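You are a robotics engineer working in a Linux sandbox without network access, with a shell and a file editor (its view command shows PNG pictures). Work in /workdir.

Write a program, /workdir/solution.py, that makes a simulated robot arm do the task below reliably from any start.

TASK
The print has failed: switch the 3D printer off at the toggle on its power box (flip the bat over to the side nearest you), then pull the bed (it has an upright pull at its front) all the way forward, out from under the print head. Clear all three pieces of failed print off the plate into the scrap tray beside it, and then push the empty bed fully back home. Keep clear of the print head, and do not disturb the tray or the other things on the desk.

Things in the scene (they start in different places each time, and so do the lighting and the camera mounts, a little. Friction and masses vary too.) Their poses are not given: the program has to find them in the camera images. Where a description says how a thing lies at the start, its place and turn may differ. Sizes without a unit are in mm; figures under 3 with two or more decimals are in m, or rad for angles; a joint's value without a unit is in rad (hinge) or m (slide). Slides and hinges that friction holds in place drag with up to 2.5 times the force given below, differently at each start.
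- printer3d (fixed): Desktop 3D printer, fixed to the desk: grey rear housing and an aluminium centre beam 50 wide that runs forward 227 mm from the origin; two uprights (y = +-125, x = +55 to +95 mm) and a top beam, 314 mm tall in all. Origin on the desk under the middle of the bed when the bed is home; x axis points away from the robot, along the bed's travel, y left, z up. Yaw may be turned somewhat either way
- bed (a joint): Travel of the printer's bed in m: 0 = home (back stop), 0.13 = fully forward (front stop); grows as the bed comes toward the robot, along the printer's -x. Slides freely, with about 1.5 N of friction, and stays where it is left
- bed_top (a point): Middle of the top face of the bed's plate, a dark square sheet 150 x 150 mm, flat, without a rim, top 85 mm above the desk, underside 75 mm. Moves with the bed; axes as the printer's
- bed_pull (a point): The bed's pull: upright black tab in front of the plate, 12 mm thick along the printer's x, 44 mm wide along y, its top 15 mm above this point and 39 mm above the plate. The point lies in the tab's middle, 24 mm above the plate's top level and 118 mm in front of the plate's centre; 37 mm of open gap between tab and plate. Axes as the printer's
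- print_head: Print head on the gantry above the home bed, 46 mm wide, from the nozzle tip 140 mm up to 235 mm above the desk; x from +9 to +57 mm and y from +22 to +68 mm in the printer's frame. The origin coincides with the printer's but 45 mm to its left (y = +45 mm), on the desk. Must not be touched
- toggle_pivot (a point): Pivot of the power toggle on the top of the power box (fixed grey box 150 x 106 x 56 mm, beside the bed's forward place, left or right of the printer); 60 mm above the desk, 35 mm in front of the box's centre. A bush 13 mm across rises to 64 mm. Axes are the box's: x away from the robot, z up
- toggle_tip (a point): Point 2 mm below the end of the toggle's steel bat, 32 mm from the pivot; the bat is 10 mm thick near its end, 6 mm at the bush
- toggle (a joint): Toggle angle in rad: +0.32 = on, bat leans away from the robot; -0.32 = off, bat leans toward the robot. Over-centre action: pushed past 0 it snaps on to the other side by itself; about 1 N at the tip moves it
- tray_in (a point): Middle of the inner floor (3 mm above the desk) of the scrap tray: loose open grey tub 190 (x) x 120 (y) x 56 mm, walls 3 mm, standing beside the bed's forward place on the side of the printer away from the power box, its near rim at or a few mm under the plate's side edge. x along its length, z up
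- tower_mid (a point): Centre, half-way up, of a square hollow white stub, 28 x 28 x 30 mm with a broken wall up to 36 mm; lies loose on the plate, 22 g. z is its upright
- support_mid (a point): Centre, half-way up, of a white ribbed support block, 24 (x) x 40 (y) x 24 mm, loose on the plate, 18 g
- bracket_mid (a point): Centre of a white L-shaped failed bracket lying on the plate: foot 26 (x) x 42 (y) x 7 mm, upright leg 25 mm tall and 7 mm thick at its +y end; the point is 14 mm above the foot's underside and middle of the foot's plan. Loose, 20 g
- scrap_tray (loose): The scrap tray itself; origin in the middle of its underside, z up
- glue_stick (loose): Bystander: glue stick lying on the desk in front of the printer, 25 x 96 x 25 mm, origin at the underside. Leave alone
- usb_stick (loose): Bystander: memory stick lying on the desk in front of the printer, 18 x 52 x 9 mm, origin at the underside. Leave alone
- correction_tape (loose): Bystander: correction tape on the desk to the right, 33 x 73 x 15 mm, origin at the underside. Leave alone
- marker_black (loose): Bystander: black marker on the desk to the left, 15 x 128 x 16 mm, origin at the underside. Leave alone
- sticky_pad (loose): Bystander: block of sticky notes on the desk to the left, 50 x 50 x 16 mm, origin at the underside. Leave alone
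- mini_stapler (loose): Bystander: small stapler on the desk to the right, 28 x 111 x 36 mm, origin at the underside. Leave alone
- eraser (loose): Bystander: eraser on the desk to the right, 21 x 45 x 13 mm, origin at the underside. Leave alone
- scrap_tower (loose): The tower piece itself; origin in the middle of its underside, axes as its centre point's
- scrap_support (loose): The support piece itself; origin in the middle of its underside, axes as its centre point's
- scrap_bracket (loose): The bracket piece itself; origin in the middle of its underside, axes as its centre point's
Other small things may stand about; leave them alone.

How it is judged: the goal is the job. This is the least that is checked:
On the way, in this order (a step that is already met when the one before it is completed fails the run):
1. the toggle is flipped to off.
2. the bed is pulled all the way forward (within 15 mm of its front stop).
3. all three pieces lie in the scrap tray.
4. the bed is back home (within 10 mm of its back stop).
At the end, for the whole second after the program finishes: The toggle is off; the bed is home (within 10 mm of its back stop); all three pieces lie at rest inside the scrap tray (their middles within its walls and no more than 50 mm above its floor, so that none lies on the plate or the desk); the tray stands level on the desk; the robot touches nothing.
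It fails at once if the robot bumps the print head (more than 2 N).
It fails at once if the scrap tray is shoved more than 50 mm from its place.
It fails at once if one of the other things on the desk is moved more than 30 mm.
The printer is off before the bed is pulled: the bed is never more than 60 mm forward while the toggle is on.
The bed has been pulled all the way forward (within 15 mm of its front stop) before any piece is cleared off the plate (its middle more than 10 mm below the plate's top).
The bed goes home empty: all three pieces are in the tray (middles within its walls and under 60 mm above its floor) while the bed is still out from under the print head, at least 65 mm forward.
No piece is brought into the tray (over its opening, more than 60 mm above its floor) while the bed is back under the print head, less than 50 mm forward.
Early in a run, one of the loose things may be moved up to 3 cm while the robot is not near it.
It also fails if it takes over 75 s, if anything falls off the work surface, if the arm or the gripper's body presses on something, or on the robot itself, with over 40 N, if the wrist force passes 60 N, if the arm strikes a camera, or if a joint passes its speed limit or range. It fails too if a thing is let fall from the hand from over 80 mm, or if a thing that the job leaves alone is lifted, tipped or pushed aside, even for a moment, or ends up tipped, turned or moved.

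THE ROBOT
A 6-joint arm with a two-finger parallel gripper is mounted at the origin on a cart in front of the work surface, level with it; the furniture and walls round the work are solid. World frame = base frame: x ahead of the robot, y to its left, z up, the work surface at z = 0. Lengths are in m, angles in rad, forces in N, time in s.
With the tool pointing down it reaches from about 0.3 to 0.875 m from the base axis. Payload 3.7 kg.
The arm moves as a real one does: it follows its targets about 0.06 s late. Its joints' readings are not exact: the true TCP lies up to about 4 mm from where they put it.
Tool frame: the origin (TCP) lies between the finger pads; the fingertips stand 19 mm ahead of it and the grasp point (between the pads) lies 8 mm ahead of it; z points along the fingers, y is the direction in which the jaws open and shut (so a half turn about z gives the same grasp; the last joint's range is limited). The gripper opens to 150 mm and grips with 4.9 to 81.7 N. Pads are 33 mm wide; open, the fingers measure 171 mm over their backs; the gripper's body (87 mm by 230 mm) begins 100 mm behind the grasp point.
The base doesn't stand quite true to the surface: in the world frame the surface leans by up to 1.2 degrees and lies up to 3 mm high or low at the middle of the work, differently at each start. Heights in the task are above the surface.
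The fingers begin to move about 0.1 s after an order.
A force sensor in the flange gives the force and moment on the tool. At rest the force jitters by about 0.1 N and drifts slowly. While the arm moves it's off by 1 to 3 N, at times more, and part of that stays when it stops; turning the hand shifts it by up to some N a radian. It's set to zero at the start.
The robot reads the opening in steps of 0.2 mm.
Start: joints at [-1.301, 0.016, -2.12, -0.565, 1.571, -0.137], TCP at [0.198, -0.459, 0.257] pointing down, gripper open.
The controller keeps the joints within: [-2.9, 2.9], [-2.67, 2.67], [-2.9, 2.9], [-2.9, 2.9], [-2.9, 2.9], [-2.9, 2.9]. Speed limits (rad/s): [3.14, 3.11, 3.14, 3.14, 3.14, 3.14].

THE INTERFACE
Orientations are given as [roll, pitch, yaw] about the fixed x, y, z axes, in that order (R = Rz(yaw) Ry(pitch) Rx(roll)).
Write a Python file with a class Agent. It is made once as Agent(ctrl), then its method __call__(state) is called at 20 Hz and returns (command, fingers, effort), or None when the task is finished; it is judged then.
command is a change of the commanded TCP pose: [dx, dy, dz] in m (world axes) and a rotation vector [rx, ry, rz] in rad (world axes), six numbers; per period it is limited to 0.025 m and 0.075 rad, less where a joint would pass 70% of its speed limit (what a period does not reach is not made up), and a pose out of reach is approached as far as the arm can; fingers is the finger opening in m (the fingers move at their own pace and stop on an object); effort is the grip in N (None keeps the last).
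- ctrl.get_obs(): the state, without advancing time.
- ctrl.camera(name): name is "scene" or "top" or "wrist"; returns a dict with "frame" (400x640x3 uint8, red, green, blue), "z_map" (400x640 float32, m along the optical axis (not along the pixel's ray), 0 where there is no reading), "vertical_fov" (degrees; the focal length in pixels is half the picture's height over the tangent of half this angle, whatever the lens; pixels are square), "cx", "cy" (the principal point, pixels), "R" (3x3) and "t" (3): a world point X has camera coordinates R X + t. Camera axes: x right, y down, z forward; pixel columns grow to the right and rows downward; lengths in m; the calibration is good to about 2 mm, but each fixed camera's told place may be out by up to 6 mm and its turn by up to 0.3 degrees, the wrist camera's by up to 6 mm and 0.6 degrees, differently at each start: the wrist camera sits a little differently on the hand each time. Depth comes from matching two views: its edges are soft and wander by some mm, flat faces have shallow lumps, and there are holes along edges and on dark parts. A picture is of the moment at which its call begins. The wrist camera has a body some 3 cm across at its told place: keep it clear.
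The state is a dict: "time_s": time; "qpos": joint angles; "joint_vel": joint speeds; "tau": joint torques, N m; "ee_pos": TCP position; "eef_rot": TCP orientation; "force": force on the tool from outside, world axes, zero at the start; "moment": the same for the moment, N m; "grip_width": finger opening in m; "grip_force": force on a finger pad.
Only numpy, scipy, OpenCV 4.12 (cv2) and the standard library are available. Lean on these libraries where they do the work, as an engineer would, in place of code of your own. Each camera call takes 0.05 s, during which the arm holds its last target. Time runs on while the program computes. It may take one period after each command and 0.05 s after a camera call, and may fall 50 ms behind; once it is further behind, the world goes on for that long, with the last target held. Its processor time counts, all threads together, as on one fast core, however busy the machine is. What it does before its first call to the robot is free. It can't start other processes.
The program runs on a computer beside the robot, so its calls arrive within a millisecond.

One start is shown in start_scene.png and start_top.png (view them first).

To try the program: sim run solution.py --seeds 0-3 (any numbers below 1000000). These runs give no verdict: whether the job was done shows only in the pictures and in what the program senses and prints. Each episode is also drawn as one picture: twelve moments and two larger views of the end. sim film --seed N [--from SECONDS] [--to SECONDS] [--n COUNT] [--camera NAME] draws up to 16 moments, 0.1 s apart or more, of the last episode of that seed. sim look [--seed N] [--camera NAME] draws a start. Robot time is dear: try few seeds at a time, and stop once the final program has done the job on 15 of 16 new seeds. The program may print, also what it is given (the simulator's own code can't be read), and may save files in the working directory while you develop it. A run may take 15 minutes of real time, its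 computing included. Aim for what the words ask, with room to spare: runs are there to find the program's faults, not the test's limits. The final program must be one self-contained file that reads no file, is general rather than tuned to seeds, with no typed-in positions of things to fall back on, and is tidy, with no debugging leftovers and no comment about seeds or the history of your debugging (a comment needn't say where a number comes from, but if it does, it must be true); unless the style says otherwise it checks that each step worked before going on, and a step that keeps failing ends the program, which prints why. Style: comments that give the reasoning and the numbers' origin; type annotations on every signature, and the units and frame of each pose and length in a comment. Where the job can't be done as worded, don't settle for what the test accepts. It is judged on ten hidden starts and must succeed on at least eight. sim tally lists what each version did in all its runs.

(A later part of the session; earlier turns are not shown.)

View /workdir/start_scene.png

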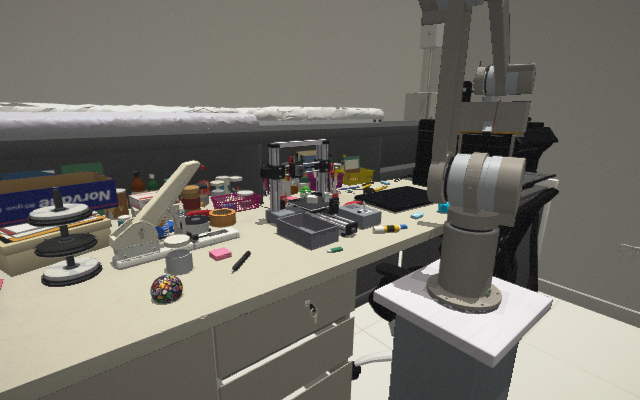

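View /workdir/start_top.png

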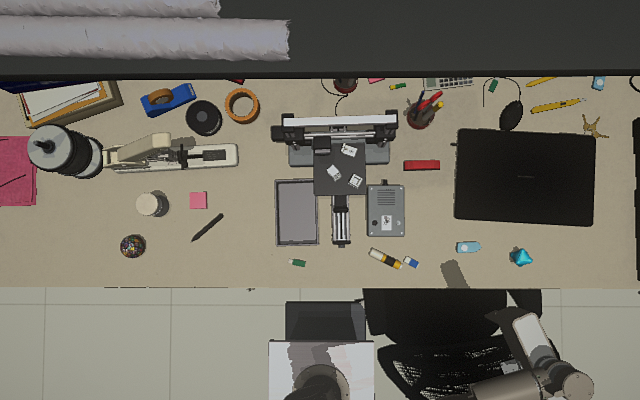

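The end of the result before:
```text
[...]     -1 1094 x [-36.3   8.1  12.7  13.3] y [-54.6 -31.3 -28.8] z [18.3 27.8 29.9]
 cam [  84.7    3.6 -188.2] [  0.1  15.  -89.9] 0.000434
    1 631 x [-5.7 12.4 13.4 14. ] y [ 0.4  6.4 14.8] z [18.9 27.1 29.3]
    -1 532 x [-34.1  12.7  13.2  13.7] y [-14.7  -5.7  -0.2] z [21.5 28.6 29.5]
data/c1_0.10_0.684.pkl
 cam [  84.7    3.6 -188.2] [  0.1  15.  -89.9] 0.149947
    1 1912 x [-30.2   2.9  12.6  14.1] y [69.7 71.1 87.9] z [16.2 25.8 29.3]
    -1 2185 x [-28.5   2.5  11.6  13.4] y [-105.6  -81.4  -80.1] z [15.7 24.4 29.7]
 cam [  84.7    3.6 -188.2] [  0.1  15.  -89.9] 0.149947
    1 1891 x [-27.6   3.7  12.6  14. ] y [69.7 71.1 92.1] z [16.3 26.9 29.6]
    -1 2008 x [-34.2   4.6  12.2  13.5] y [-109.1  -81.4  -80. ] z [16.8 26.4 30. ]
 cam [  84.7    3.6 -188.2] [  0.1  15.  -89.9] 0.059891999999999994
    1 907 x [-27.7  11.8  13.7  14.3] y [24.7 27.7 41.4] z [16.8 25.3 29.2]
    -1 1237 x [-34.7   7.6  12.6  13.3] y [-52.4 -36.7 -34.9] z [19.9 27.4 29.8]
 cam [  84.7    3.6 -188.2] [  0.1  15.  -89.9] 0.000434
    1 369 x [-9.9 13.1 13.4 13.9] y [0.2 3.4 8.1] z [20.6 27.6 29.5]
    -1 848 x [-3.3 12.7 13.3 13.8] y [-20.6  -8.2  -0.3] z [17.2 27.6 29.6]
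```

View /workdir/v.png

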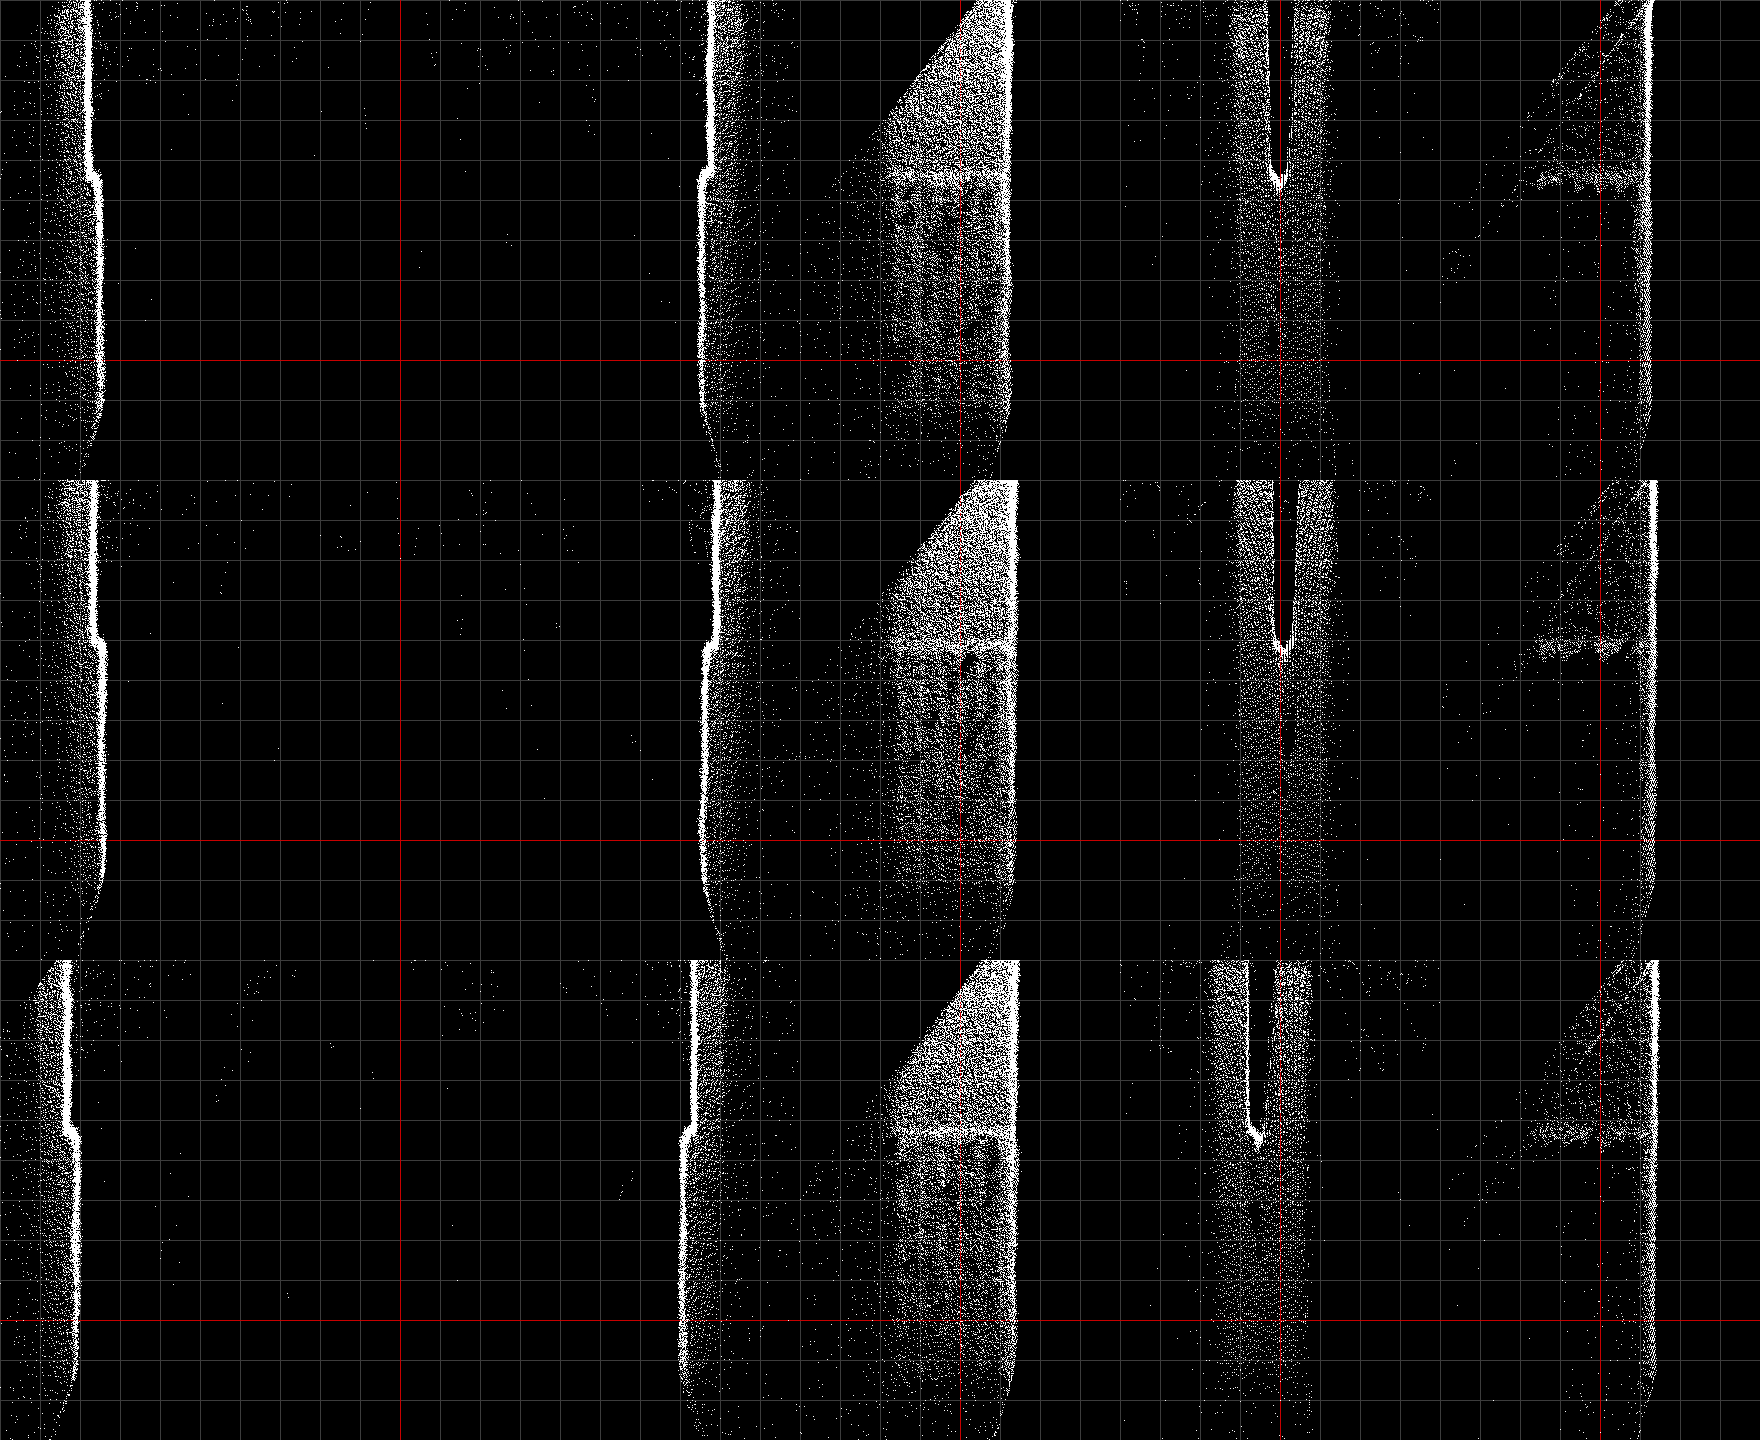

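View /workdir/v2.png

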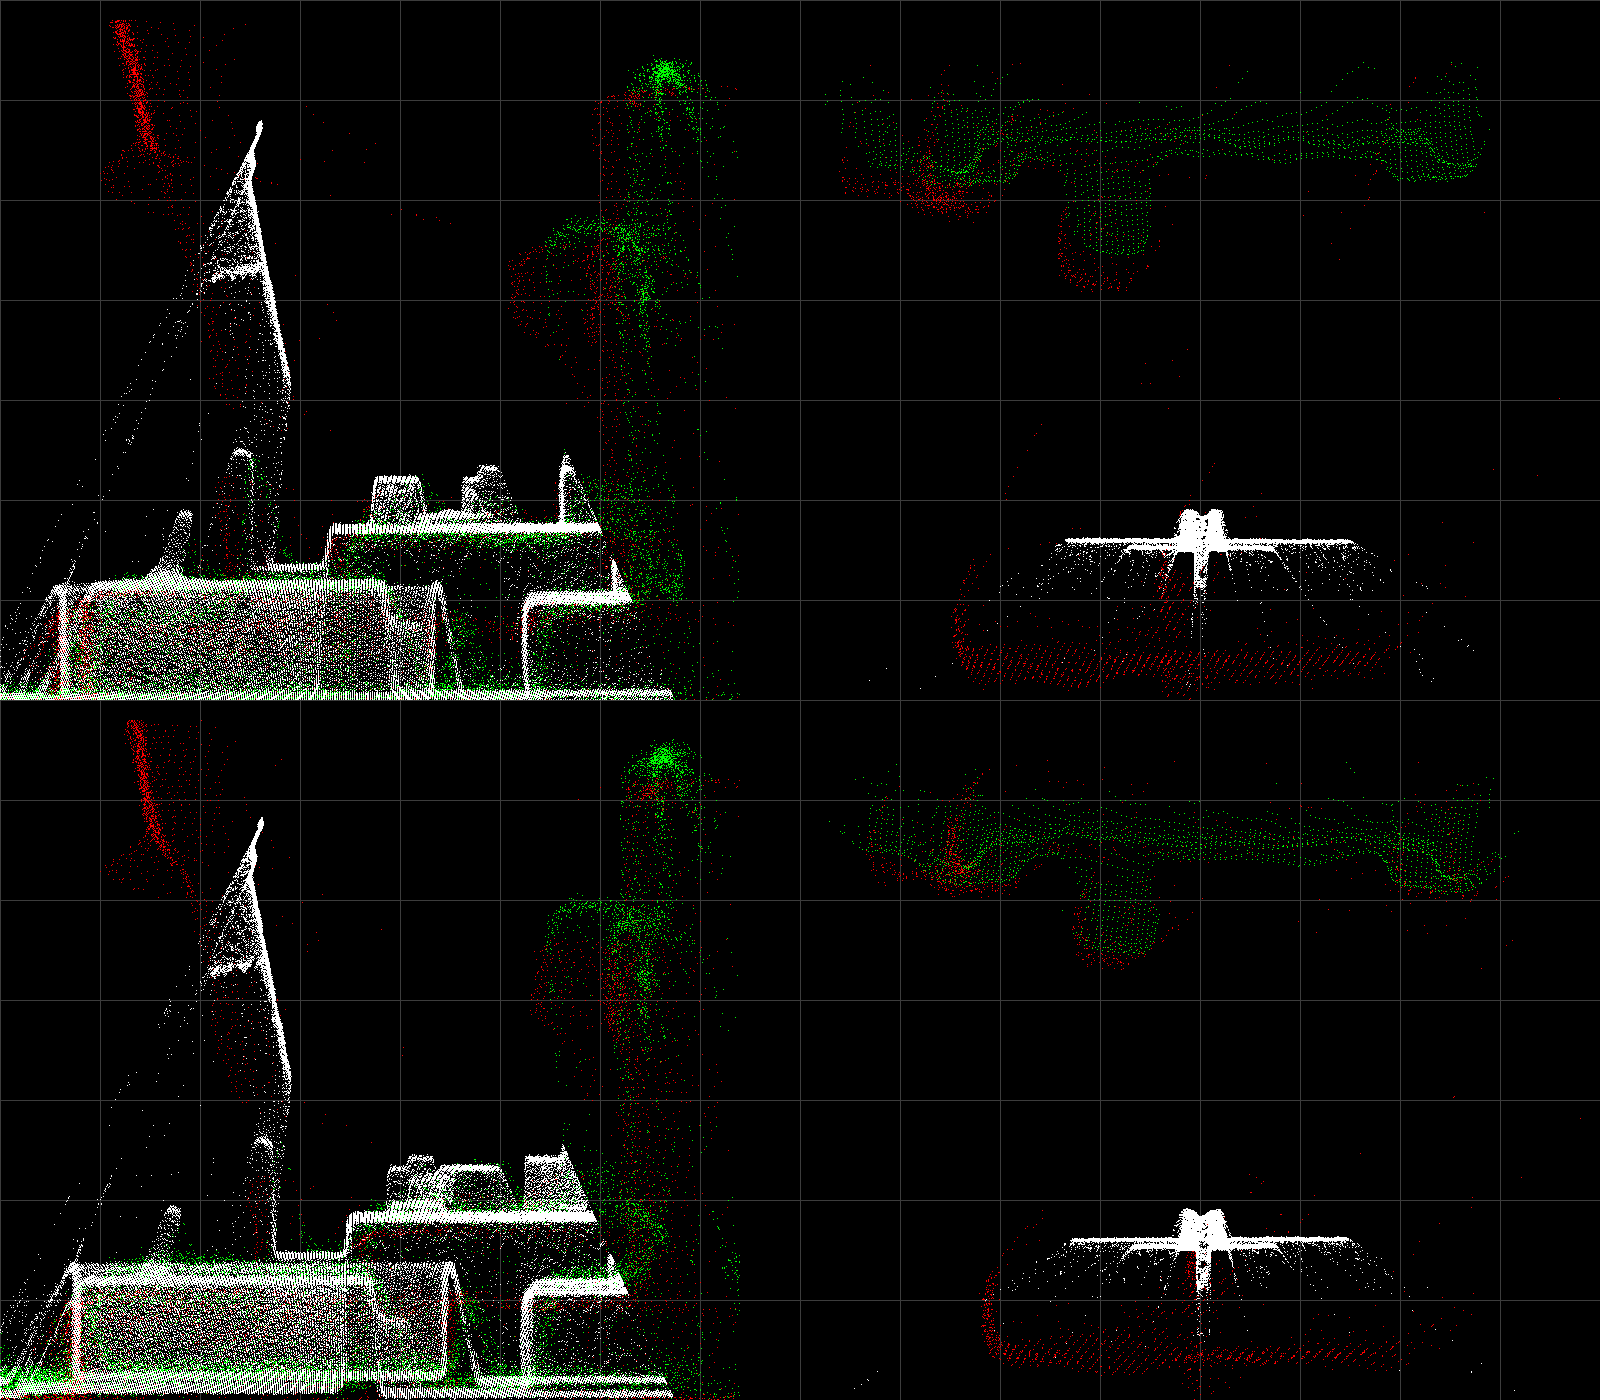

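```bash
cd /workdir; cat > solution.py <<'E'
"""Switch a 3D printer off, pull its bed out, clear it into the tray and push it home.

Units are m, rad, N and s throughout.  Frames:
  world    the robot's base.
  printer  origin on the desk under the middle of the home bed, x away from the robot
           along the bed's travel, y left, z along the desk's normal.
  tool     origin at the TCP, z along the fingers, y along the jaws' travel.
A "pose" is the TCP's [x, y, z, yaw, pitch, roll] in the printer frame.  With all angles
zero the fingers point down, the jaws work along y and the wrist camera is on the far
side; a negative pitch leans the hand back, about the jaws' axis.

The top camera only finds the printer roughly.  All that is touched is measured with the
wrist camera, which shares the arm's position error and so cancels it.
Sizes are the task description's unless their comment says otherwise.
"""
from dataclasses import dataclass
from itertools import product
from typing import Any, Generator, Optional, Sequence

import cv2
import numpy as np
from scipy import ndimage, optimize
from scipy.spatial.transform import Rotation

cv2.setNumThreads(1)  # all threads' time is charged, so more of them gain nothing

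Array = np.ndarray
Steps = Generator[Array, None, Any]  # yields one arm command per control period

# ---- The scene (m; heights above the desk; printer frame) ----
PLATE_Z = 0.085
PLATE_SIZE = (0.150, 0.150)
BED_TRAVEL = 0.130
BEAM_END_X = -0.227
PULL_AHEAD = 0.118  # from the plate's centre forward to the pull's middle
PULL_WIDTH = 0.044
PULL_TOP_Z = 0.124
HEAD = ((0.009, 0.022, 0.140), (0.057, 0.068, 0.235))  # low and high corner
# The gantry as a solid wall, grown to cover the carriages that ride on the uprights.
GANTRY = ((0.048, -0.180, 0.0), (0.048, 0.180, 0.314))
BOX_SIZE = (0.150, 0.106)
BOX_Z = 0.056
PIVOT_AHEAD = 0.035  # from the power box's centre forward to the toggle's pivot
BAT_TOP_Z = 0.092  # pivot at 0.060, plus 0.034 of bat leaning by 0.32 rad
TRAY_SIZE = (0.187, 0.117)  # between the middles of the 3 mm walls
TRAY_RIM_Z = 0.056
TRAY_FLOOR_Z = 0.003
PIECES = 3

# ---- The hand (m; tool frame) ----
TIP_Z = 0.019
PAD_HALF = 0.0165
FULL_OPEN = 0.150
FINGER_THICK = 0.0105  # (0.171 over the backs - 0.150 opening) / 2
# Boxes as (centre, half size).  The body starts at z = 0.008 - 0.100 and is drawn 0.2 long
# to stand for the wrist too; the camera is at its told place, grown by its 6 mm tolerance.
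BODY = ((0.0, 0.0, -0.192), (0.0435, 0.115, 0.100))
CAMERA = ((0.085, 0.004, -0.188), (0.021, 0.021, 0.021))
# Landmarks on the fingers, measured in the wrist camera's depth pictures.
FINGER_SIDE_X = 0.013  # the fingers' side that faces the camera
PAD_STEP_Z = -0.047  # the step where the pad's upper end stands proud of the finger

# ---- Motion and forces (chosen) ----
PERIOD = 0.05
FAST, GENTLE, CREEP = 0.35, 0.10, 0.02  # m/s: free air, near things, into contact
TURN_RATE = 1.3  # rad/s, under the controller's 1.5
BUMP_FORCE = 10.0  # N, well over the 1 to 3 N that the sensor is off in motion
HEAD_MARGIN = 0.015  # m, least planned gap to head and gantry
HOVER = 0.055  # m of lift: takes a held piece over the 39 mm pull, the bed's highest part
ATTEMPTS = 3
# Poses for looking.  The pitch undoes the camera's 15 degree slant, and the fingers then
# only hide what lies in front of the toggle and of the pulled-out plate.
LOW_VIEW = np.array([-0.222, 0.0, 0.190, 0.0, -0.26, 0.0])
HIGH_VIEW = np.array([-0.222, 0.0, 0.215, 0.0, -0.26, 0.0])


class StepFailed(Exception):
    """A step cannot be done; the message says why."""


# ======================================================================== geometry

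@dataclass
class Frame:
    """A frame placed in the world: origin in m, axes as the columns of a matrix."""
    origin: Array
    axes: Array

    def local(self, points: Array) -> Array:
        """World points (m) in this frame."""
        return (points - self.origin) @ self.axes

    def world(self, points: Array) -> Array:
        """This frame's points (m) in the world."""
        return points @ self.axes.T + self.origin


@dataclass
class Rect:
    """A rectangle in plan: centre (m) and yaw (rad) in the printer frame, size in m."""
    centre: Array
    yaw: float
    size: Array

    def local(self, points: Array) -> Array:
        """Printer-frame points as x, y (m) along the rectangle's own axes."""
        return (points[..., :2] - self.centre) @ turn(self.yaw)[:2, :2]

    def at(self, x: float, y: float) -> Array:
        """The rectangle's own x, y (m) as printer-frame x, y."""
        return self.centre + turn(self.yaw)[:2, :2] @ (x, y)

    def outside(self, points: Array) -> Array:
        """How far (m) printer-frame points lie outside the outline; negative within."""
        return (np.abs(self.local(points)) - self.size / 2).max(axis=-1)


def turn(yaw: float) -> Array:
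    """Matrix of a turn (rad) about z."""
    c, s = np.cos(yaw), np.sin(yaw)
    return np.array([[c, -s, 0.0], [s, c, 0.0], [0.0, 0.0, 1.0]])


FINGERS_DOWN = np.diag([1.0, -1.0, -1.0])  # tool axes in the printer frame at zero angles


def tool_axes(pose: Array) -> Array:
    """The tool's axes at a pose, as columns in the printer frame."""
    return Rotation.from_euler("ZYX", pose[3:]).as_matrix() @ FINGERS_DOWN


def shifted(pose: Array, x: float = 0.0, y: float = 0.0, z: float = 0.0) -> Array:
    """A pose moved (m) along the printer's axes."""
    return pose + (x, y, z, 0.0, 0.0, 0.0)


def crop(points: Array, low: Sequence[float], high: Sequence[float]) -> Array:
    """The points between two corners (m, in the points' frame)."""
    return points[((points > low) & (points < high)).all(axis=1)]


def box_points(low: Sequence[float], high: Sequence[float], step: float) -> Array:
    """Points at most `step` apart that fill a box (m, in the corners' frame)."""
    ticks = [np.linspace(a, b, int(np.ceil((b - a) / step)) + 1) for a, b in zip(low, high)]
    return np.stack(np.meshgrid(*ticks), axis=-1).reshape(-1, 3)


def thin(points: Array, cell: float) -> Array:
    """One point for each occupied cube of side `cell` (m)."""
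    index = ((points - points.min(axis=0)) / cell).astype(int)
    keys = np.ravel_multi_index(index.T, index.max(axis=0) + 1)
    return points[np.unique(keys, return_index=True)[1]]


def finger_boxes(opening: float) -> list:
    """Both fingers at an opening (m), tip to body, as tool-frame (centre, half size)."""
    y = (opening + FINGER_THICK) / 2
    half = (PAD_HALF, FINGER_THICK / 2, 0.056)
    return [((0.0, side * y, TIP_Z - half[2]), half) for side in (-1, 1)]


def clearance(poses: Sequence[Array], boxes: Sequence, points: Array) -> float:
    """Least gap (m) from tool-frame boxes, at any of the poses, to printer-frame points."""
    least = np.inf
    for pose in poses:
        local = (points - pose[:3]) @ tool_axes(pose)
        for centre, half in boxes:
            gap = np.maximum(np.abs(local - centre) - half, 0.0)
            least = np.einsum("ij,ij->i", gap, gap).min(initial=least)
    return float(np.sqrt(least))


KEEP_CLEAR = np.vstack([box_points(*HEAD, 0.010), box_points(*GANTRY, 0.015)])


# ======================================================================== perception

def point_cloud(picture: dict) -> tuple[Array, Array]:
    """A picture's depth readings as world points (m), and their grey levels."""
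    depth = picture["z_map"]
    focal = depth.shape[0] / 2 / np.tan(np.radians(picture["vertical_fov"]) / 2)
    row, col = np.nonzero(depth > 0)
    rays = np.column_stack([(col - picture["cx"]) / focal, (row - picture["cy"]) / focal,
                            np.ones(len(row))])
    points = (rays * depth[row, col, None] - picture["t"]) @ picture["R"]
    return points, cv2.cvtColor(picture["frame"], cv2.COLOR_RGB2GRAY)[row, col]


def need(points: Array, count: int, what: str) -> Array:
    """The points, provided that there are enough of them to measure `what`."""
    if len(points) < count:
        raise StepFailed(f"cannot see {what}")
    return points


def fit_plane(points: Array) -> Array:
    """a, b, c (m) of z = a x + b y + c through most of the points, in their frame."""
    points = points[::len(points) // 2000 + 1]
    basis = np.column_stack([points[:, :2], np.ones(len(points))])
    return optimize.least_squares(lambda k: basis @ k - points[:, 2],
                                  [0.0, 0.0, np.median(points[:, 2])],
                                  loss="cauchy", f_scale=0.002).x


def plan_image(points: Array, cell: float) -> tuple[Array, Array, Array]:
    """Points from above, pinholes shut: image, each point's cell, cell 0's x, y (m)."""
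    corner = points[:, :2].min(axis=0) - 3 * cell
    index = np.rint((points[:, :2] - corner) / cell).astype(int)
    image = np.zeros(index.max(axis=0) + 4, np.uint8)
    image[tuple(index.T)] = 1
    return cv2.morphologyEx(image, cv2.MORPH_CLOSE, np.ones((3, 3))), index, corner


def clusters(points: Array, min_area: float) -> list[Array]:
    """Groups of points that join up in plan and cover `min_area` (m^2), largest first."""
    if not len(points):
        return []
    cell = 0.001  # m, about one pixel of the wrist camera at the viewing height
    image, index, _ = plan_image(points, cell)
    image = cv2.morphologyEx(image, cv2.MORPH_OPEN, np.ones((3, 3)))  # stray edge readings
    _, labels, stats, _ = cv2.connectedComponentsWithStats(image)
    areas = stats[1:, cv2.CC_STAT_AREA] * cell ** 2
    label = labels[tuple(index.T)]
    return [points[label == k + 1] for k in np.argsort(-areas) if areas[k] >= min_area]


def face_outline(points: Array, what: str) -> Array:
    """Outline (x, y in m, the points' frame) of the largest flat face among the points."""
    face = need(clusters(points, 0.002), 1, what)[0]
    image, _, corner = plan_image(face, 0.001)
    contours, _ = cv2.findContours(image, cv2.RETR_EXTERNAL, cv2.CHAIN_APPROX_NONE)
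    return max(contours, key=len)[:, 0, ::-1] * 0.001 + corner


def fit_rect(edge: Array, size: Sequence[float], centre: Sequence[float], what: str) -> Rect:
    """Fit a rectangle of known size to points on its outline (m, printer frame).

    The loss is tightened in stages, so that a rough `centre` will do and false edges,
    where the thing is hidden or leaves the picture, end up with no weight.
    """
    def misfit(k: Array) -> Array:
        return Rect(k[:2], k[2], np.array(size)).outside(edge)

    k = np.array([*centre, 0.0])
    for scale in (0.010, 0.003, 0.001):
        k = optimize.least_squares(misfit, k, loss="cauchy", f_scale=scale,
                                   x_scale=(0.01, 0.01, 0.1)).x
    if np.mean(np.abs(misfit(k)) < 0.004) < 0.4:
        raise StepFailed(f"what should be {what} has the wrong shape")
    return Rect(k[:2], k[2], np.array(size))


def find_printer_roughly(points: Array) -> Frame:
    """The printer frame to about 2 cm, by matching its height map to world points (m)."""
    points = need(crop(points, (0.3, -0.5, -0.04), (1.0, 0.5, 0.4)), 5000, "the desk")
    desk_z = np.median(points[points[:, 2] < 0.03, 2])
    cell, tall = 0.004, 0.15  # m; heights are cut off so that the gantry does not dominate
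    height = np.minimum(points[:, 2] - desk_z, tall).astype(np.float32)
    x, y = np.meshgrid(np.arange(-0.24, 0.095, cell), np.arange(-0.14, 0.14, cell),
                       indexing="ij")
    model = np.full(x.shape, np.nan, np.float32)  # NaN: tray, box or desk, unknown which
    model[(x < -0.08) & (abs(y) < 0.06)] = 0.0
    model[(x > BEAM_END_X) & (abs(y) < 0.025)] = 0.04  # centre beam; height as seen
    model[(x > -0.075) & (x < 0.02) & (abs(y) < 0.1)] = 0.03  # beside the plate: low things
    model[(abs(x) < 0.075) & (abs(y) < 0.075)] = PLATE_Z
    model[(x > -0.124) & (x < 0) & (abs(y) < PULL_WIDTH / 2)] = PLATE_Z  # pull and its arm
    model[(x > 0.055) | (x > HEAD[0][0]) & (y > HEAD[0][1]) & (y < HEAD[1][1])] = tall
    known = np.isfinite(model).astype(np.float32)
    matches = []
    for yaw in np.radians(np.arange(-30, 31, 2)):
        plan = (points @ turn(yaw))[:, :2]
        corner = plan.min(axis=0)
        index = np.rint((plan - corner) / cell).astype(int)
        seen = np.zeros(index.max(axis=0) + 1, np.float32)
        np.maximum.at(seen, tuple(index.T), height)
        errors = cv2.matchTemplate(seen, np.nan_to_num(model), cv2.TM_SQDIFF, mask=known)
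        error, _, (j, i), _ = cv2.minMaxLoc(errors)
        matches.append((error, yaw, corner + (i * cell - x[0, 0], j * cell - y[0, 0])))
    _, yaw, origin = min(matches, key=lambda match: match[0])
    return Frame(turn(yaw) @ (*origin, desk_z), turn(yaw))


def camera_error(points: Array, opening: float) -> Array:
    """How far (m, tool frame) the wrist camera misplaces the wide open fingers.

    `points` are in the tool frame.  Taking this error off all readings makes them right
    at the fingers, where it matters, however the camera sits on the hand.
    """
    points = crop(points, (-0.03, -0.1, -0.075), (0.03, 0.1, 0.0))
    fingers = [need(points[points[:, 1] * side > opening / 2 - 0.012], 500, "the fingers")
               for side in (-1, 1)]
    side_x, pad_y, step_z = [], [], []
    for finger in fingers:
        # The side faces the camera, so it gives the quarter or so of points with most x.
        side_x.append(np.percentile(finger[finger[:, 2] > -0.04, 0], 88))
        inner = finger[np.abs(finger[:, 0] - (side_x[-1] - 0.013)) < 0.009]
        y, z = np.abs(inner[:, 1]), inner[:, 2]
        # Going up the inner face, |y| is level, steps out at the pad's end, is level again.
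        k = optimize.least_squares(
            lambda k: k[0] + k[1] * (1 - np.tanh((z - k[2]) / 0.002)) / 2 - y,
            [np.median(y[z > -0.035]), 0.0025, PAD_STEP_Z], loss="soft_l1", f_scale=0.0005,
            x_scale=0.001).x
        pad_y.append(k[0])
        step_z.append(k[2])
    error = np.array([np.mean(side_x) - FINGER_SIDE_X, (pad_y[1] - pad_y[0]) / 2,
                      np.mean(step_z) - PAD_STEP_Z])
    if np.abs(error).max() > 0.012:  # 6 mm and 0.6 degrees cannot add up to this
        raise StepFailed("the fingers are not where the wrist camera should see them")
    return error


def find_plate(points: Array) -> Rect:
    """The plate among printer-frame points (m); its front edge must be in view."""
    edge = face_outline(crop(points, (-0.24, -0.11, PLATE_Z - 0.005),
                             (0.11, 0.11, PLATE_Z + 0.005)), "the plate")
    guess = (edge[:, 0].min() + PLATE_SIZE[0] / 2, (edge[:, 1].min() + edge[:, 1].max()) / 2)
    return fit_rect(edge, PLATE_SIZE, guess, "the plate")


def refine_printer(rough: Frame, points: Array) -> Frame:
    """The printer frame from the wrist camera's world points (m), the bed being near home.

    The desk gives height and lean, the plate gives y and yaw.  The bed need not start on
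    its stop, so x is taken from the end of the fixed centre beam.
    """
    desk = crop(rough.local(points), (-0.30, -0.28, -0.025), (0.0, 0.28, 0.025))
    a, b, c = fit_plane(need(desk, 2000, "the desk"))
    lean = Rotation.from_rotvec([b, -a, 0.0]).as_matrix()
    level = Frame(rough.world(np.array([0.0, 0.0, c])), rough.axes @ lean)
    plate = find_plate(level.local(points))
    bed = Frame(level.world(np.array([*plate.centre, 0.0])), level.axes @ turn(plate.yaw))
    beam = crop(bed.local(points), (-0.26, -0.022, 0.032), (-0.14, 0.022, 0.06))
    beam = need(beam[np.abs(beam[:, 1]) > 0.012], 200, "the centre beam")  # not its end knob
    end_x = np.sort(beam[:, 0])[20]  # about one row of pixels in, past any stray readings
    return Frame(bed.world(np.array([end_x - BEAM_END_X, 0.0, 0.0])), bed.axes)


def beside_printer(points: Array, side: int, low_z: float, high_z: float) -> Array:
    """Printer-frame points (m) in a band of height, left (+1) or right (-1) of the beam."""
    y = sorted((side * 0.055, side * 0.27))
    return crop(points, (-0.30, y[0], low_z), (-0.005, y[1], high_z))


def find_power_box(points: Array) -> Rect:
    """The power box among printer-frame points (m): as high as the tray, but with a lid."""
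    lid = max((beside_printer(points, side, BOX_Z - 0.005, BOX_Z + 0.005) for side in (-1, 1)),
              key=len)
    edge = face_outline(lid, "the power box")
    return fit_rect(edge, BOX_SIZE, (edge.min(axis=0) + edge.max(axis=0)) / 2, "the power box")


def bat_lean(points: Array, box: Rect) -> float:
    """How far (m) the bat's end is behind its pivot: +0.010 when on, -0.010 when off."""
    local = np.column_stack([box.local(points) + (PIVOT_AHEAD, 0.0), points[:, 2]])
    bat = need(crop(local, (-0.025, -0.015, 0.074), (0.025, 0.015, BAT_TOP_Z + 0.01)),
               10, "the toggle's bat")
    return float(np.median(bat[bat[:, 2] > np.percentile(bat[:, 2], 95) - 0.005, 0]))


def find_tray(points: Array, side: int) -> Rect:
    """The tray, from the top of its walls: higher than any piece inside (0.003 + 0.036)."""
    rim = need(beside_printer(points, side, 0.043, TRAY_RIM_Z + 0.006), 300, "the tray")
    rim = thin(rim * (1, 1, 0), 0.002)
    return fit_rect(rim, TRAY_SIZE, np.percentile(rim[:, :2], (5, 95), axis=0).mean(axis=0),
                    "the tray")


@dataclass
class Piece:
    """A piece on the plate: its points (m, printer frame) and its footprint."""
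    points: Array
    footprint: Rect


def find_pieces(points: Array, grey: Array, plate: Rect) -> list[Piece]:
    """Pieces on the plate: raised, and white, which trims depth's smear round their edges."""
    over = plate.outside(points) < 0.012  # a piece may overhang; the pull is 37 mm away
    height = points[:, 2] - PLATE_Z
    dark = np.median(grey[over & (np.abs(height) < 0.003)])
    pieces = []
    for group in clusters(points[over & (height > 0.004) & (height < 0.05) & (grey > 1.5 * dark)],
                          0.00015):
        centre, size, degrees = cv2.minAreaRect(group[:, :2].astype(np.float32) * 1000)
        pieces.append(Piece(group, Rect(np.array(centre) / 1000, np.radians(degrees),
                                        np.array(size) / 1000)))
    return pieces


def count_in_tray(points: Array, tray: Rect) -> int:
    """Number of separate things on the tray's floor, among printer-frame points (m)."""
    inside = points[(tray.outside(points) < -0.007) & (points[:, 2] > TRAY_FLOOR_Z + 0.004)
                    & (points[:, 2] < 0.05)]
    return len(clusters(inside, 0.0003))  # the smallest footprint is 0.028^2 = 0.0008


@dataclass
class Survey:
    """One look at the pulled-out bed and the tray (m, printer frame)."""
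    plate: Rect
    tray: Rect
    pieces: list[Piece]
    in_tray: int
    obstacles: Array  # all that stands up from the desk or from the tray's floor


def pull_points(plate: Rect) -> Array:
    """The 12 mm thick pull as printer-frame points (m); the fingers hide it in a survey."""
    x = plate.centre[0] - PULL_AHEAD
    return box_points((x - 0.006, -PULL_WIDTH / 2, PLATE_Z),
                      (x + 0.006, PULL_WIDTH / 2, PULL_TOP_Z), 0.006)


# ======================================================================== planning

@dataclass
class Grasp:
    """A way to take a piece.  Lengths in m; `pose` is in the printer frame."""
    pose: Array
    width: float  # the piece between the jaws
    span: tuple[float, float]  # the piece's ends from the TCP, level and across the jaws
    opening: float
    cost: float


def grasp_options(piece: Piece) -> list[Grasp]:
    """Grasps of a piece, costed by how far they are from upright, square and deep.

    The hand's 230 mm body reaches the print head from the back of the plate, so there
    are options that lean it back (the pads stay flat on the piece) or take the piece askew
    (it then turns as the jaws shut).
    """
    height = piece.points[:, 2] - PLATE_Z
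    tall = piece.points[height > 0.6 * np.percentile(height, 95), :2].mean(axis=0)
    options = []
    for quarter, skew in product(range(4), np.radians([0, -10, 10, -20, 20, -32, 32])):
        yaw = (piece.footprint.yaw + quarter * np.pi / 2 + skew + np.pi) % (2 * np.pi) - np.pi
        if abs(yaw) > 1.75:  # half a turn round gives the same grasp
            continue
        jaws = Rect(piece.footprint.centre, yaw, np.zeros(2))
        x, y = jaws.local(piece.points).T
        # Half-way to the tall part, the pads hold both the bracket's leg and its foot.
        along = jaws.local(tall)[0] / 2
        between = np.abs(x - along) < PAD_HALF
        ends = (between & (y < y[between].min() + 0.006), between & (y > y[between].max() - 0.006))
        wall = min(np.percentile(height[end], 95) for end in ends)  # the lower side gripped
        tip_gap = 0.004 if wall > 0.015 else 0.002  # fingertips over the plate
        for lean, spare in product(np.radians([0, 10, 20, 30]), (0.018, 0.010)):
            tip_z = tip_gap + PAD_HALF * np.sin(lean)  # leaning, a corner of the pad is lowest
            if wall - tip_z < 0.003:
                continue
            # The point 8 mm up from the middle of the fingertips is put over the piece.
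            tcp_x = along - (TIP_Z - 0.008) * np.sin(lean)
            pose = np.array([*jaws.at(tcp_x, (y.min() + y.max()) / 2),
                             PLATE_Z + tip_z + TIP_Z * np.cos(lean), yaw, -lean, 0.0])
            cost = (6 * abs(skew) + 2 * lean + 10 * np.ptp(y) + 0.1 * abs(yaw)
                    + 2.0 * (wall < 0.015) + 0.7 * (spare < 0.018))
            options.append(Grasp(pose, np.ptp(y), (x.min() - tcp_x, x.max() - tcp_x),
                                 np.ptp(y) + spare, cost))
    return options


def way_out(pose: Array, z: float) -> list[Array]:
    """Poses up to the height z (m), then forward to where the hand can turn freely.

    The body's corners sweep a radius of 0.123 m: from x = -0.14 they miss the head by 26 mm.
    """
    above = shifted(pose, z=z - pose[2])
    return [above, shifted(above, x=min(0.0, -0.14 - pose[0]))]


def head_gap(pose: Array, z: float) -> float:
    """Least gap (m) from the hand to head and gantry, from a pose up to the height z (m)."""
    return clearance(np.linspace(pose, way_out(pose, z)[0], 3), (BODY, CAMERA), KEEP_CLEAR)


def choose_grasp(survey: Survey) -> Grasp:
    """The cheapest grasp, of any piece, that keeps clear of the head and of its neighbours."""
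    best, best_cost = None, np.inf
    for piece in survey.pieces:
        others = thin(np.vstack([pull_points(survey.plate)]
                                + [p.points for p in survey.pieces if p is not piece]), 0.002)
        for grasp in sorted(grasp_options(piece), key=lambda option: option.cost):
            if grasp.cost >= best_cost:
                break
            head = head_gap(grasp.pose, grasp.pose[2] + HOVER)
            near = clearance((grasp.pose, shifted(grasp.pose, z=0.02)),
                             finger_boxes(grasp.opening), others)
            cost = grasp.cost + 80 * max(0.0, 0.028 - head) + 500 * max(0.0, 0.006 - near)
            if head > HEAD_MARGIN and near > 0.001 and cost < best_cost:
                best, best_cost = grasp, cost
    if best is None:
        raise StepFailed("no piece can be grasped without touching the head or a neighbour")
    return best


def choose_release(survey: Survey, grasp: Grasp) -> Array:
    """Pose that stands the piece, the way up it was, 2 mm over a free part of the tray's floor.

    Down there the hand's body is level with what stands on the bed, so the jaws must lie
    roughly along the tray.
    """
    z = grasp.pose[2] - PLATE_Z + TRAY_FLOOR_Z + 0.002
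    near_tray = survey.obstacles[survey.tray.outside(survey.obstacles) < 0.01]
    high = survey.obstacles[survey.obstacles[:, 2] > TRAY_RIM_Z + 0.01]
    # The shaft that the piece comes down, in the frame of an upright tool.
    shaft = ((np.mean(grasp.span), 0.0, 0.0), (np.ptp(grasp.span) / 2, grasp.width / 2, 0.2))
    fingers = finger_boxes(grasp.width + 0.010)
    options = []
    for x, y, heading, skew in product(np.linspace(-0.054, 0.054, 10), (-0.022, 0.0, 0.022),
                                       (-np.pi / 2, np.pi / 2), (-0.35, 0.0, 0.35)):
        pose = np.array([*survey.tray.at(x, y), z, survey.tray.yaw + heading + skew,
                         grasp.pose[4], 0.0])
        # Fill from the front, far from the gantry, and turn the hand no more than needed.
        options.append((10 * x + abs(skew) + 0.3 * abs(pose[3] - grasp.pose[3]), pose))
    best, best_cost = None, np.inf
    for cost, pose in sorted(options, key=lambda option: option[0]):
        if cost >= best_cost:
            break
        near = min(clearance([pose], fingers, near_tray),
                   clearance([pose * (1, 1, 1, 1, 0, 0)], [shaft, *fingers], near_tray))
        cost += 400 * max(0.0, 0.010 - near)
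        if near < 0.003 or cost >= best_cost:
            continue
        body = min(head_gap(pose, grasp.pose[2] + HOVER), clearance([pose], (BODY, CAMERA), high))
        cost += 80 * max(0.0, 0.028 - body)
        if body > HEAD_MARGIN and cost < best_cost:
            best, best_cost = pose, cost
    if best is None:
        raise StepFailed("there is no free place in the tray that the hand can reach")
    return best


def trajectory(poses: Sequence[Array], speed: float) -> Array:
    """One pose a period along straight legs through the poses, at `speed` (m/s) at most.

    Smoothing over 0.3 s eases the start and the stop and rounds corners by about 1 cm.
    """
    poses = np.array(poses)
    legs = np.diff(poses, axis=0)
    seconds = np.maximum(np.linalg.norm(legs[:, :3], axis=1) / speed,
                         np.linalg.norm(legs[:, 3:], axis=1) / TURN_RATE)
    knots = np.concatenate([[0.0], np.cumsum(seconds + 1e-9)])
    times = PERIOD * np.arange(-2, np.ceil(knots[-1] / PERIOD) + 4)
    path = np.column_stack([np.interp(times, knots, column) for column in poses.T])
    window = np.hanning(9)[1:-1]
    return ndimage.convolve1d(path, window / window.sum(), axis=0, mode="nearest")


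# ======================================================================== the robot

class Agent:
    """Runs the job as a generator that yields one arm command per control period."""

    def __init__(self, ctrl: Any) -> None:
        self.ctrl = ctrl
        self.state = ctrl.get_obs()
        self.target = self.tool()  # commands are changes, so their sum is kept here
        self.opening = FULL_OPEN  # m
        self.effort = 10.0  # N
        self.printer = Frame(np.zeros(3), np.eye(3))
        self.camera_error = np.zeros(3)  # m, tool frame
        self.job = self.run()

    def __call__(self, state: dict) -> Optional[tuple[Array, float, float]]:
        self.state = state
        try:
            return next(self.job), self.opening, self.effort
        except StopIteration:
            print("Done: printer off, three pieces in the tray, bed home.")
        except StepFailed as reason:
            print(f"Stopped: {reason}.")
        return None

    # ---- moving and sensing ----

    def tool(self) -> Frame:
        """The tool frame in the world, as the joints read."""
        return Frame(np.array(self.state["ee_pos"]),
                     Rotation.from_euler("xyz", self.state["eef_rot"]).as_matrix())

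    def pose(self) -> Array:
        """The commanded pose (printer frame)."""
        angles = Rotation.from_matrix(self.printer.axes.T @ self.target.axes @ FINGERS_DOWN)
        return np.concatenate([self.printer.local(self.target.origin), angles.as_euler("ZYX")])

    def wait(self, seconds: float) -> Steps:
        """Hold the target."""
        for _ in range(round(seconds / PERIOD)):
            yield np.zeros(6)

    def move(self, *poses: Array, speed: float = FAST, limit: float = np.inf) -> Steps:
        """Go through the poses; stop and return False if the force changes by `limit` (N).

        The sensor's zero shifts by many N as the hand turns, so only the change counts.
        """
        rest = np.array(self.state["force"])
        for pose in trajectory([self.pose(), *poses], speed):
            last = self.target
            self.target = Frame(self.printer.world(pose[:3]), self.printer.axes @ tool_axes(pose))
            spin = Rotation.from_matrix(self.target.axes @ last.axes.T).as_rotvec()
            yield np.concatenate([self.target.origin - last.origin, spin])
            if np.linalg.norm(self.state["force"] - rest) > limit:
                return False
        return True

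    def travel(self, *poses: Array) -> Steps:
        """Go through free air to the last pose, and make up what the controller left out."""
        yield from self.move(*poses)
        for _ in range(ATTEMPTS):
            for _ in range(8):
                yield from self.wait(PERIOD)
                tool = self.tool()
                if (np.linalg.norm(tool.origin - self.target.origin) < 0.0015
                        and Rotation.from_matrix(tool.axes.T @ self.target.axes).magnitude() < 0.01):
                    return
            self.target = tool
            yield from self.move(poses[-1], speed=GENTLE)
        raise StepFailed("the arm does not reach its target")

    def grip(self, opening: float, effort: float) -> Steps:
        """Order an opening (m) and a grip (N), and wait until the fingers stand still."""
        self.opening, self.effort = opening, effort
        widths = []
        while abs(self.state["grip_width"] - opening) > 0.001 and len(widths) < 40:
            yield from self.wait(PERIOD)
            widths.append(self.state["grip_width"])
            if len(widths) > 5 and np.ptp(widths[-4:]) < 0.0005:  # they start 0.1 s late
                break

    def wrist_cloud(self) -> tuple[Array, Array]:
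        """The wrist camera's world points (m), its mounting error taken off, and their greys."""
        points, grey = point_cloud(self.ctrl.camera("wrist"))
        return points - self.tool().axes @ self.camera_error, grey

    def look(self, *poses: Array) -> Steps:
        """Go through the poses; return printer-frame points (m) and greys seen from the last."""
        yield from self.travel(*poses)
        points, grey = self.wrist_cloud()
        return self.printer.local(points), grey

    def survey(self, tray_side: int, *via: Array) -> Steps:
        """Return a Survey, taken 3 cm toward the tray so that the plate hides little of it."""
        points, grey = yield from self.look(*via, shifted(HIGH_VIEW, y=0.03 * tray_side))
        below_hand = points[:, 2] < 0.14
        points, grey = points[below_hand], grey[below_hand]
        plate, tray = find_plate(points), find_tray(points, tray_side)
        standing = thin(points[points[:, 2] > TRAY_FLOOR_Z + 0.005], 0.004)
        return Survey(plate, tray, find_pieces(points, grey, plate), count_in_tray(points, tray),
                      np.vstack([standing, pull_points(plate)]))

    # ---- the job ----

    def run(self) -> Steps:
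        """The whole job; each step raises StepFailed unless it sees that it has worked."""
        points = yield from self.locate_printer()
        box = find_power_box(points)
        tray_side = -int(np.sign(box.centre[1]))
        points = yield from self.switch_off(box, points)
        survey = yield from self.pull_bed_out(find_plate(points), tray_side)
        survey = yield from self.clear_plate(survey, tray_side)
        yield from self.push_bed_home(survey.plate)

    def locate_printer(self) -> Steps:
        """Find the printer frame and the camera's error; return printer-frame points (m)."""
        self.printer = find_printer_roughly(point_cloud(self.ctrl.camera("top"))[0])
        # Cross the desk at the start's height, well above the clutter.
        yield from self.travel(shifted(LOW_VIEW, z=0.06), LOW_VIEW)
        points, _ = self.wrist_cloud()
        self.camera_error = camera_error(self.tool().local(points), self.state["grip_width"])
        points, _ = self.wrist_cloud()
        self.printer = refine_printer(self.printer, points)
        return self.printer.local(points)

    def switch_off(self, box: Rect, points: Array) -> Steps:
        """Flip the bat with the far finger by part-shutting the jaws; return the last view.

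        The weakest grip is ample for the 1 N needed and cannot strain the switch.  The far
        pad goes from 26 mm behind the pivot (the bat reaches 16 mm) to the pivot, which puts
        the 10 mm thick bat well over centre; the near pad stays 10 mm clear of the off bat.
        """
        for attempt in range(ATTEMPTS + 1):
            if bat_lean(points, box) < -0.004:
                return points
            if attempt == ATTEMPTS:
                raise StepFailed("the toggle does not stay off")
            # Fingertips 12 mm down the bat, 16 mm over the bush; each retry pushes 2 mm more.
            pose = np.array([*box.at(-PIVOT_AHEAD - 0.013 - 0.002 * attempt, 0.0),
                             BAT_TOP_Z - 0.012 + TIP_Z,
                             box.yaw + np.copysign(np.pi / 2, box.centre[1]), 0.0, 0.0])
            above = shifted(pose, z=0.06)
            self.opening = 0.078
            yield from self.travel(above)
            yield from self.grip(self.opening, 5.0)
            if (yield from self.move(pose, speed=GENTLE, limit=BUMP_FORCE)):
                yield from self.grip(0.026, 5.0)
                yield from self.grip(0.040, 10.0)
            points, _ = yield from self.look(above, LOW_VIEW)

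    def slide_bed(self, plate: Rect, travel: float) -> Steps:
        """Take the pull by its ends and slide the bed onto the stop at `travel` (m forward).

        Held so, the hand's long body lies across the printer, 8 cm short of the head at
        home.  The grip is enough for 4 N of drag, yet slips before the stop is strained.
        """
        # Fingertips 22 mm down the pull, and so still above the plate.
        pose = np.array([*plate.at(-PULL_AHEAD, 0.0), PULL_TOP_Z - 0.022 + TIP_Z, 0.0, 0.0, 0.0])
        stroke = -travel - plate.centre[0]
        ahead = np.sign(BED_TRAVEL / 2 - travel)  # direction along x that leads into the stop
        self.opening = PULL_WIDTH + 0.024
        yield from self.travel(shifted(pose, z=0.04))
        yield from self.grip(self.opening, 15.0)
        if (yield from self.move(pose, speed=GENTLE, limit=BUMP_FORCE)):
            yield from self.grip(0.0, 15.0)
            if abs(self.state["grip_width"] - PULL_WIDTH) < 0.005:
                # Gently, as the pieces lie loose; the last 5 mm and up to 5 more by feel.
                if (yield from self.move(shifted(pose, x=stroke - 0.005 * ahead), speed=GENTLE,
                                         limit=2.5 * BUMP_FORCE)):
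                    yield from self.move(shifted(pose, x=stroke + 0.005 * ahead), speed=CREEP,
                                         limit=0.7 * BUMP_FORCE)
            yield from self.grip(PULL_WIDTH + 0.016, 15.0)
        return shifted(self.pose(), z=0.05)

    def pull_bed_out(self, plate: Rect, tray_side: int) -> Steps:
        """Bring the bed to its front stop; return the Survey that shows it there."""
        for _ in range(ATTEMPTS):
            above = yield from self.slide_bed(plate, BED_TRAVEL)
            survey = yield from self.survey(tray_side, above)
            plate = survey.plate
            if -plate.centre[0] > BED_TRAVEL - 0.006:  # what the camera can be out by
                return survey
        raise StepFailed("the bed does not come all the way forward")

    def clear_plate(self, survey: Survey, tray_side: int) -> Steps:
        """Move the pieces one by one, looking afresh each time; return the last Survey."""
        failures = 0
        while survey.pieces:
            before = survey
            way_back = yield from self.move_piece(survey)
            survey = yield from self.survey(tray_side, *way_back)
            if len(survey.pieces) >= len(before.pieces) and survey.in_tray <= before.in_tray:
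                failures += 1
            if failures == ATTEMPTS:
                raise StepFailed("a piece does not come off the plate")
        if survey.in_tray < PIECES:
            raise StepFailed(f"the plate is empty but only {survey.in_tray} pieces show in the tray")
        return survey

    def move_piece(self, survey: Survey) -> Steps:
        """Try to set one piece down in the tray; return the poses that lead clear again."""
        grasp = choose_grasp(survey)
        release = choose_release(survey, grasp)
        carry_z = grasp.pose[2] + HOVER
        off_plate, off_tray = way_out(grasp.pose, carry_z), way_out(release, carry_z)
        self.opening = grasp.opening
        yield from self.travel(*off_plate[::-1])
        yield from self.grip(grasp.opening, 15.0)
        if not (yield from self.move(grasp.pose, speed=GENTLE, limit=BUMP_FORCE)):
            return off_plate
        yield from self.grip(0.0, 15.0)  # some 70 times a piece's weight
        if not 0.005 < self.state["grip_width"] < grasp.width + 0.005:
            yield from self.grip(grasp.opening, 15.0)
            return off_plate
        yield from self.travel(*off_plate, *off_tray[::-1], shifted(release, z=0.06))
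        yield from self.move(release, speed=GENTLE, limit=BUMP_FORCE)
        yield from self.grip(self.state["grip_width"] + 0.010, 15.0)
        yield from self.move(shifted(release, z=0.04), speed=2 * GENTLE)
        self.opening = 0.0  # shut fingers hide least of the tray
        return off_tray

    def push_bed_home(self, plate: Rect) -> Steps:
        """Bring the bed to its back stop, and leave the hand in the air above the printer."""
        for _ in range(ATTEMPTS):
            above = yield from self.slide_bed(plate, 0.0)
            points, _ = yield from self.look(above, LOW_VIEW)
            plate = find_plate(points)
            if -plate.centre[0] < 0.005:
                return
        raise StepFailed("the bed does not go all the way home")
E
cat > t1.py <<'E'
from util import *
from solution import *
import time
np.set_printoptions(precision=4,suppress=True,linewidth=200)
for fn in sorted(glob.glob('data/c1*')):
    d=pickle.load(open(fn,'rb'));F=find_printer_roughly(point_cloud(d['top'])[0]);print(fn,F.origin)
    for k in (0,1,2,3,5):
        c=d['w'][k];st=c['st'];T=Frame(st['ee_pos'],Rotation.from_euler('xyz',st['eef_rot']).as_matrix())
        P,g=point_cloud(c)
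        if k<5: e=camera_error(T.local(P),.15);print(' err',e*1e3)
        P=P-T.axes@e
        if k in(0,3):
            G=refine_printer(F,P);print('  ',G.origin,Rotation.from_matrix(G.axes).as_euler('xyz',degrees=True))
        if k in (0,3,5):
            Q=G.local(P);pl=find_plate(Q);print('  ',pl)
        if k==5:
            b=find_power_box(Q);print('  ',b,bat_lean(Q,b));t=find_tray(Q,-int(np.sign(b.centre[1])));print('  ',t,count_in_tray(Q,t))
            for p in find_pieces(Q,g,pl):print('     ',p.footprint)
E
python3 t1.py
```

```text
data/c1_-0.10_0.685.pkl [0.6824 0.0017 0.0017]
 err [-1.2704 -0.0079  1.0103]
   [ 0.6883 -0.0049  0.0028] [ 0.502  -0.4642 -5.885 ]
   Rect(centre=array([-0.0136,  0.003 ]), yaw=np.float64(-0.011587172555481855), size=array([0.15, 0.15]))
 err [-1.3891 -0.0082  1.2832]
 err [-1.3743  0.0053  1.1146]
 err [-1.3165  0.1564  1.212 ]
   [ 0.6865 -0.0034  0.0034] [ 0.492  -0.4417 -5.6745]
   Rect(centre=array([-0.0262,  0.0003]), yaw=np.float64(-0.002516942068196955), size=array([0.15, 0.15]))
   Rect(centre=array([-0.0261,  0.001 ]), yaw=np.float64(-0.002586278674290408), size=array([0.15, 0.15]))
   Rect(centre=array([-0.1302,  0.1329]), yaw=np.float64(-0.0525415915737718), size=array([0.15 , 0.106])) 0.007867685565300554
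   Rect(centre=array([-0.1269, -0.1295]), yaw=np.float64(-0.036585572874354336), size=array([0.187, 0.117])) 0
      Rect(centre=array([-0.0512,  0.0483]), yaw=np.float64(1.499455301197745), size=array([0.0458, 0.027 ]))
      Rect(centre=array([-0.0184, -0.0411]), yaw=np.float64(0.8087606774811411), size=array([0.0446, 0.0326]))
      Rect(centre=array([ 0.038 , -0.0129]), yaw=np.float64(1.5124802894571046), size=array([0.0301, 0.0178]))
data/c1_0.10_0.667.pkl [0.6679 0.0051 0.0111]
 err [-0.1531  0.7986 -1.7087]
   [0.6706 0.0065 0.0052] [ 1.17   -0.2635  6.4885]
   Rect(centre=array([-0.0144, -0.0001]), yaw=np.float64(-0.0021858435933162458), size=array([0.15, 0.15]))
 err [-0.1467  0.7393 -1.8185]
 err [-0.1126  0.8415 -1.9185]
 err [-0.1031  0.9085 -1.9121]
   [0.6691 0.0056 0.0054] [ 1.2195 -0.2059  5.0309]
   Rect(centre=array([-0.0017,  0.0003]), yaw=np.float64(0.00014532298394274223), size=array([0.15, 0.15]))
   Rect(centre=array([-0.002,  0.   ]), yaw=np.float64(0.0011289882683464436), size=array([0.15, 0.15]))
   Rect(centre=array([-0.1368, -0.1328]), yaw=np.float64(-0.00560700390864236), size=array([0.15 , 0.106])) 0.009161722849906295
   Rect(centre=array([-0.1229,  0.1299]), yaw=np.float64(0.005448060040304922), size=array([0.187, 0.117])) 0
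      Rect(centre=array([-0.0196,  0.0311]), yaw=np.float64(0.4870814441521051), size=array([0.047 , 0.0272]))
      Rect(centre=array([-0.0415, -0.0387]), yaw=np.float64(0.12268573111657854), size=array([0.0291, 0.0426]))
      Rect(centre=array([ 0.0321, -0.0331]), yaw=np.float64(0.6042269097068294), size=array([0.0308, 0.0381]))
data/c1_0.10_0.684.pkl [ 0.6827 -0.0056  0.0017]
 err [ 0.2051 -5.0732  0.2093]
   [ 0.6909 -0.0163 -0.002 ] [-0.119   0.7556  5.327 ]
   Rect(centre=array([-0.015 , -0.0002]), yaw=np.float64(-2.0541864098009864e-06), size=array([0.15, 0.15]))
 err [ 0.2396 -5.0915  0.3234]
 err [ 0.0924 -5.0326  0.34  ]
 err [ 0.2599 -5.0694  0.4093]
   [ 0.6893 -0.0166 -0.0009] [-0.0616  0.8018  6.0046]
   Rect(centre=array([-0.013, -0.   ]), yaw=np.float64(0.0006728953259227282), size=array([0.15, 0.15]))
   Rect(centre=array([-0.0129,  0.0001]), yaw=np.float64(-0.000361394372547579), size=array([0.15, 0.15]))
   Rect(centre=array([-0.1283,  0.1293]), yaw=np.float64(-0.00991266975498936), size=array([0.15 , 0.106])) 0.010081891636179502
   Rect(centre=array([-0.1319, -0.1337]), yaw=np.float64(0.000561479910014974), size=array([0.187, 0.117])) 0
      Rect(centre=array([-0.0334,  0.0216]), yaw=np.float64(1.3423093558071124), size=array([0.0281, 0.0451]))
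      Rect(centre=array([-0.0348, -0.0415]), yaw=np.float64(1.3578354518042197), size=array([0.0363, 0.0366]))
      Rect(centre=array([0.0375, 0.0305]), yaw=np.float64(0.025929616201609707), size=array([0.0095, 0.0378]))
```

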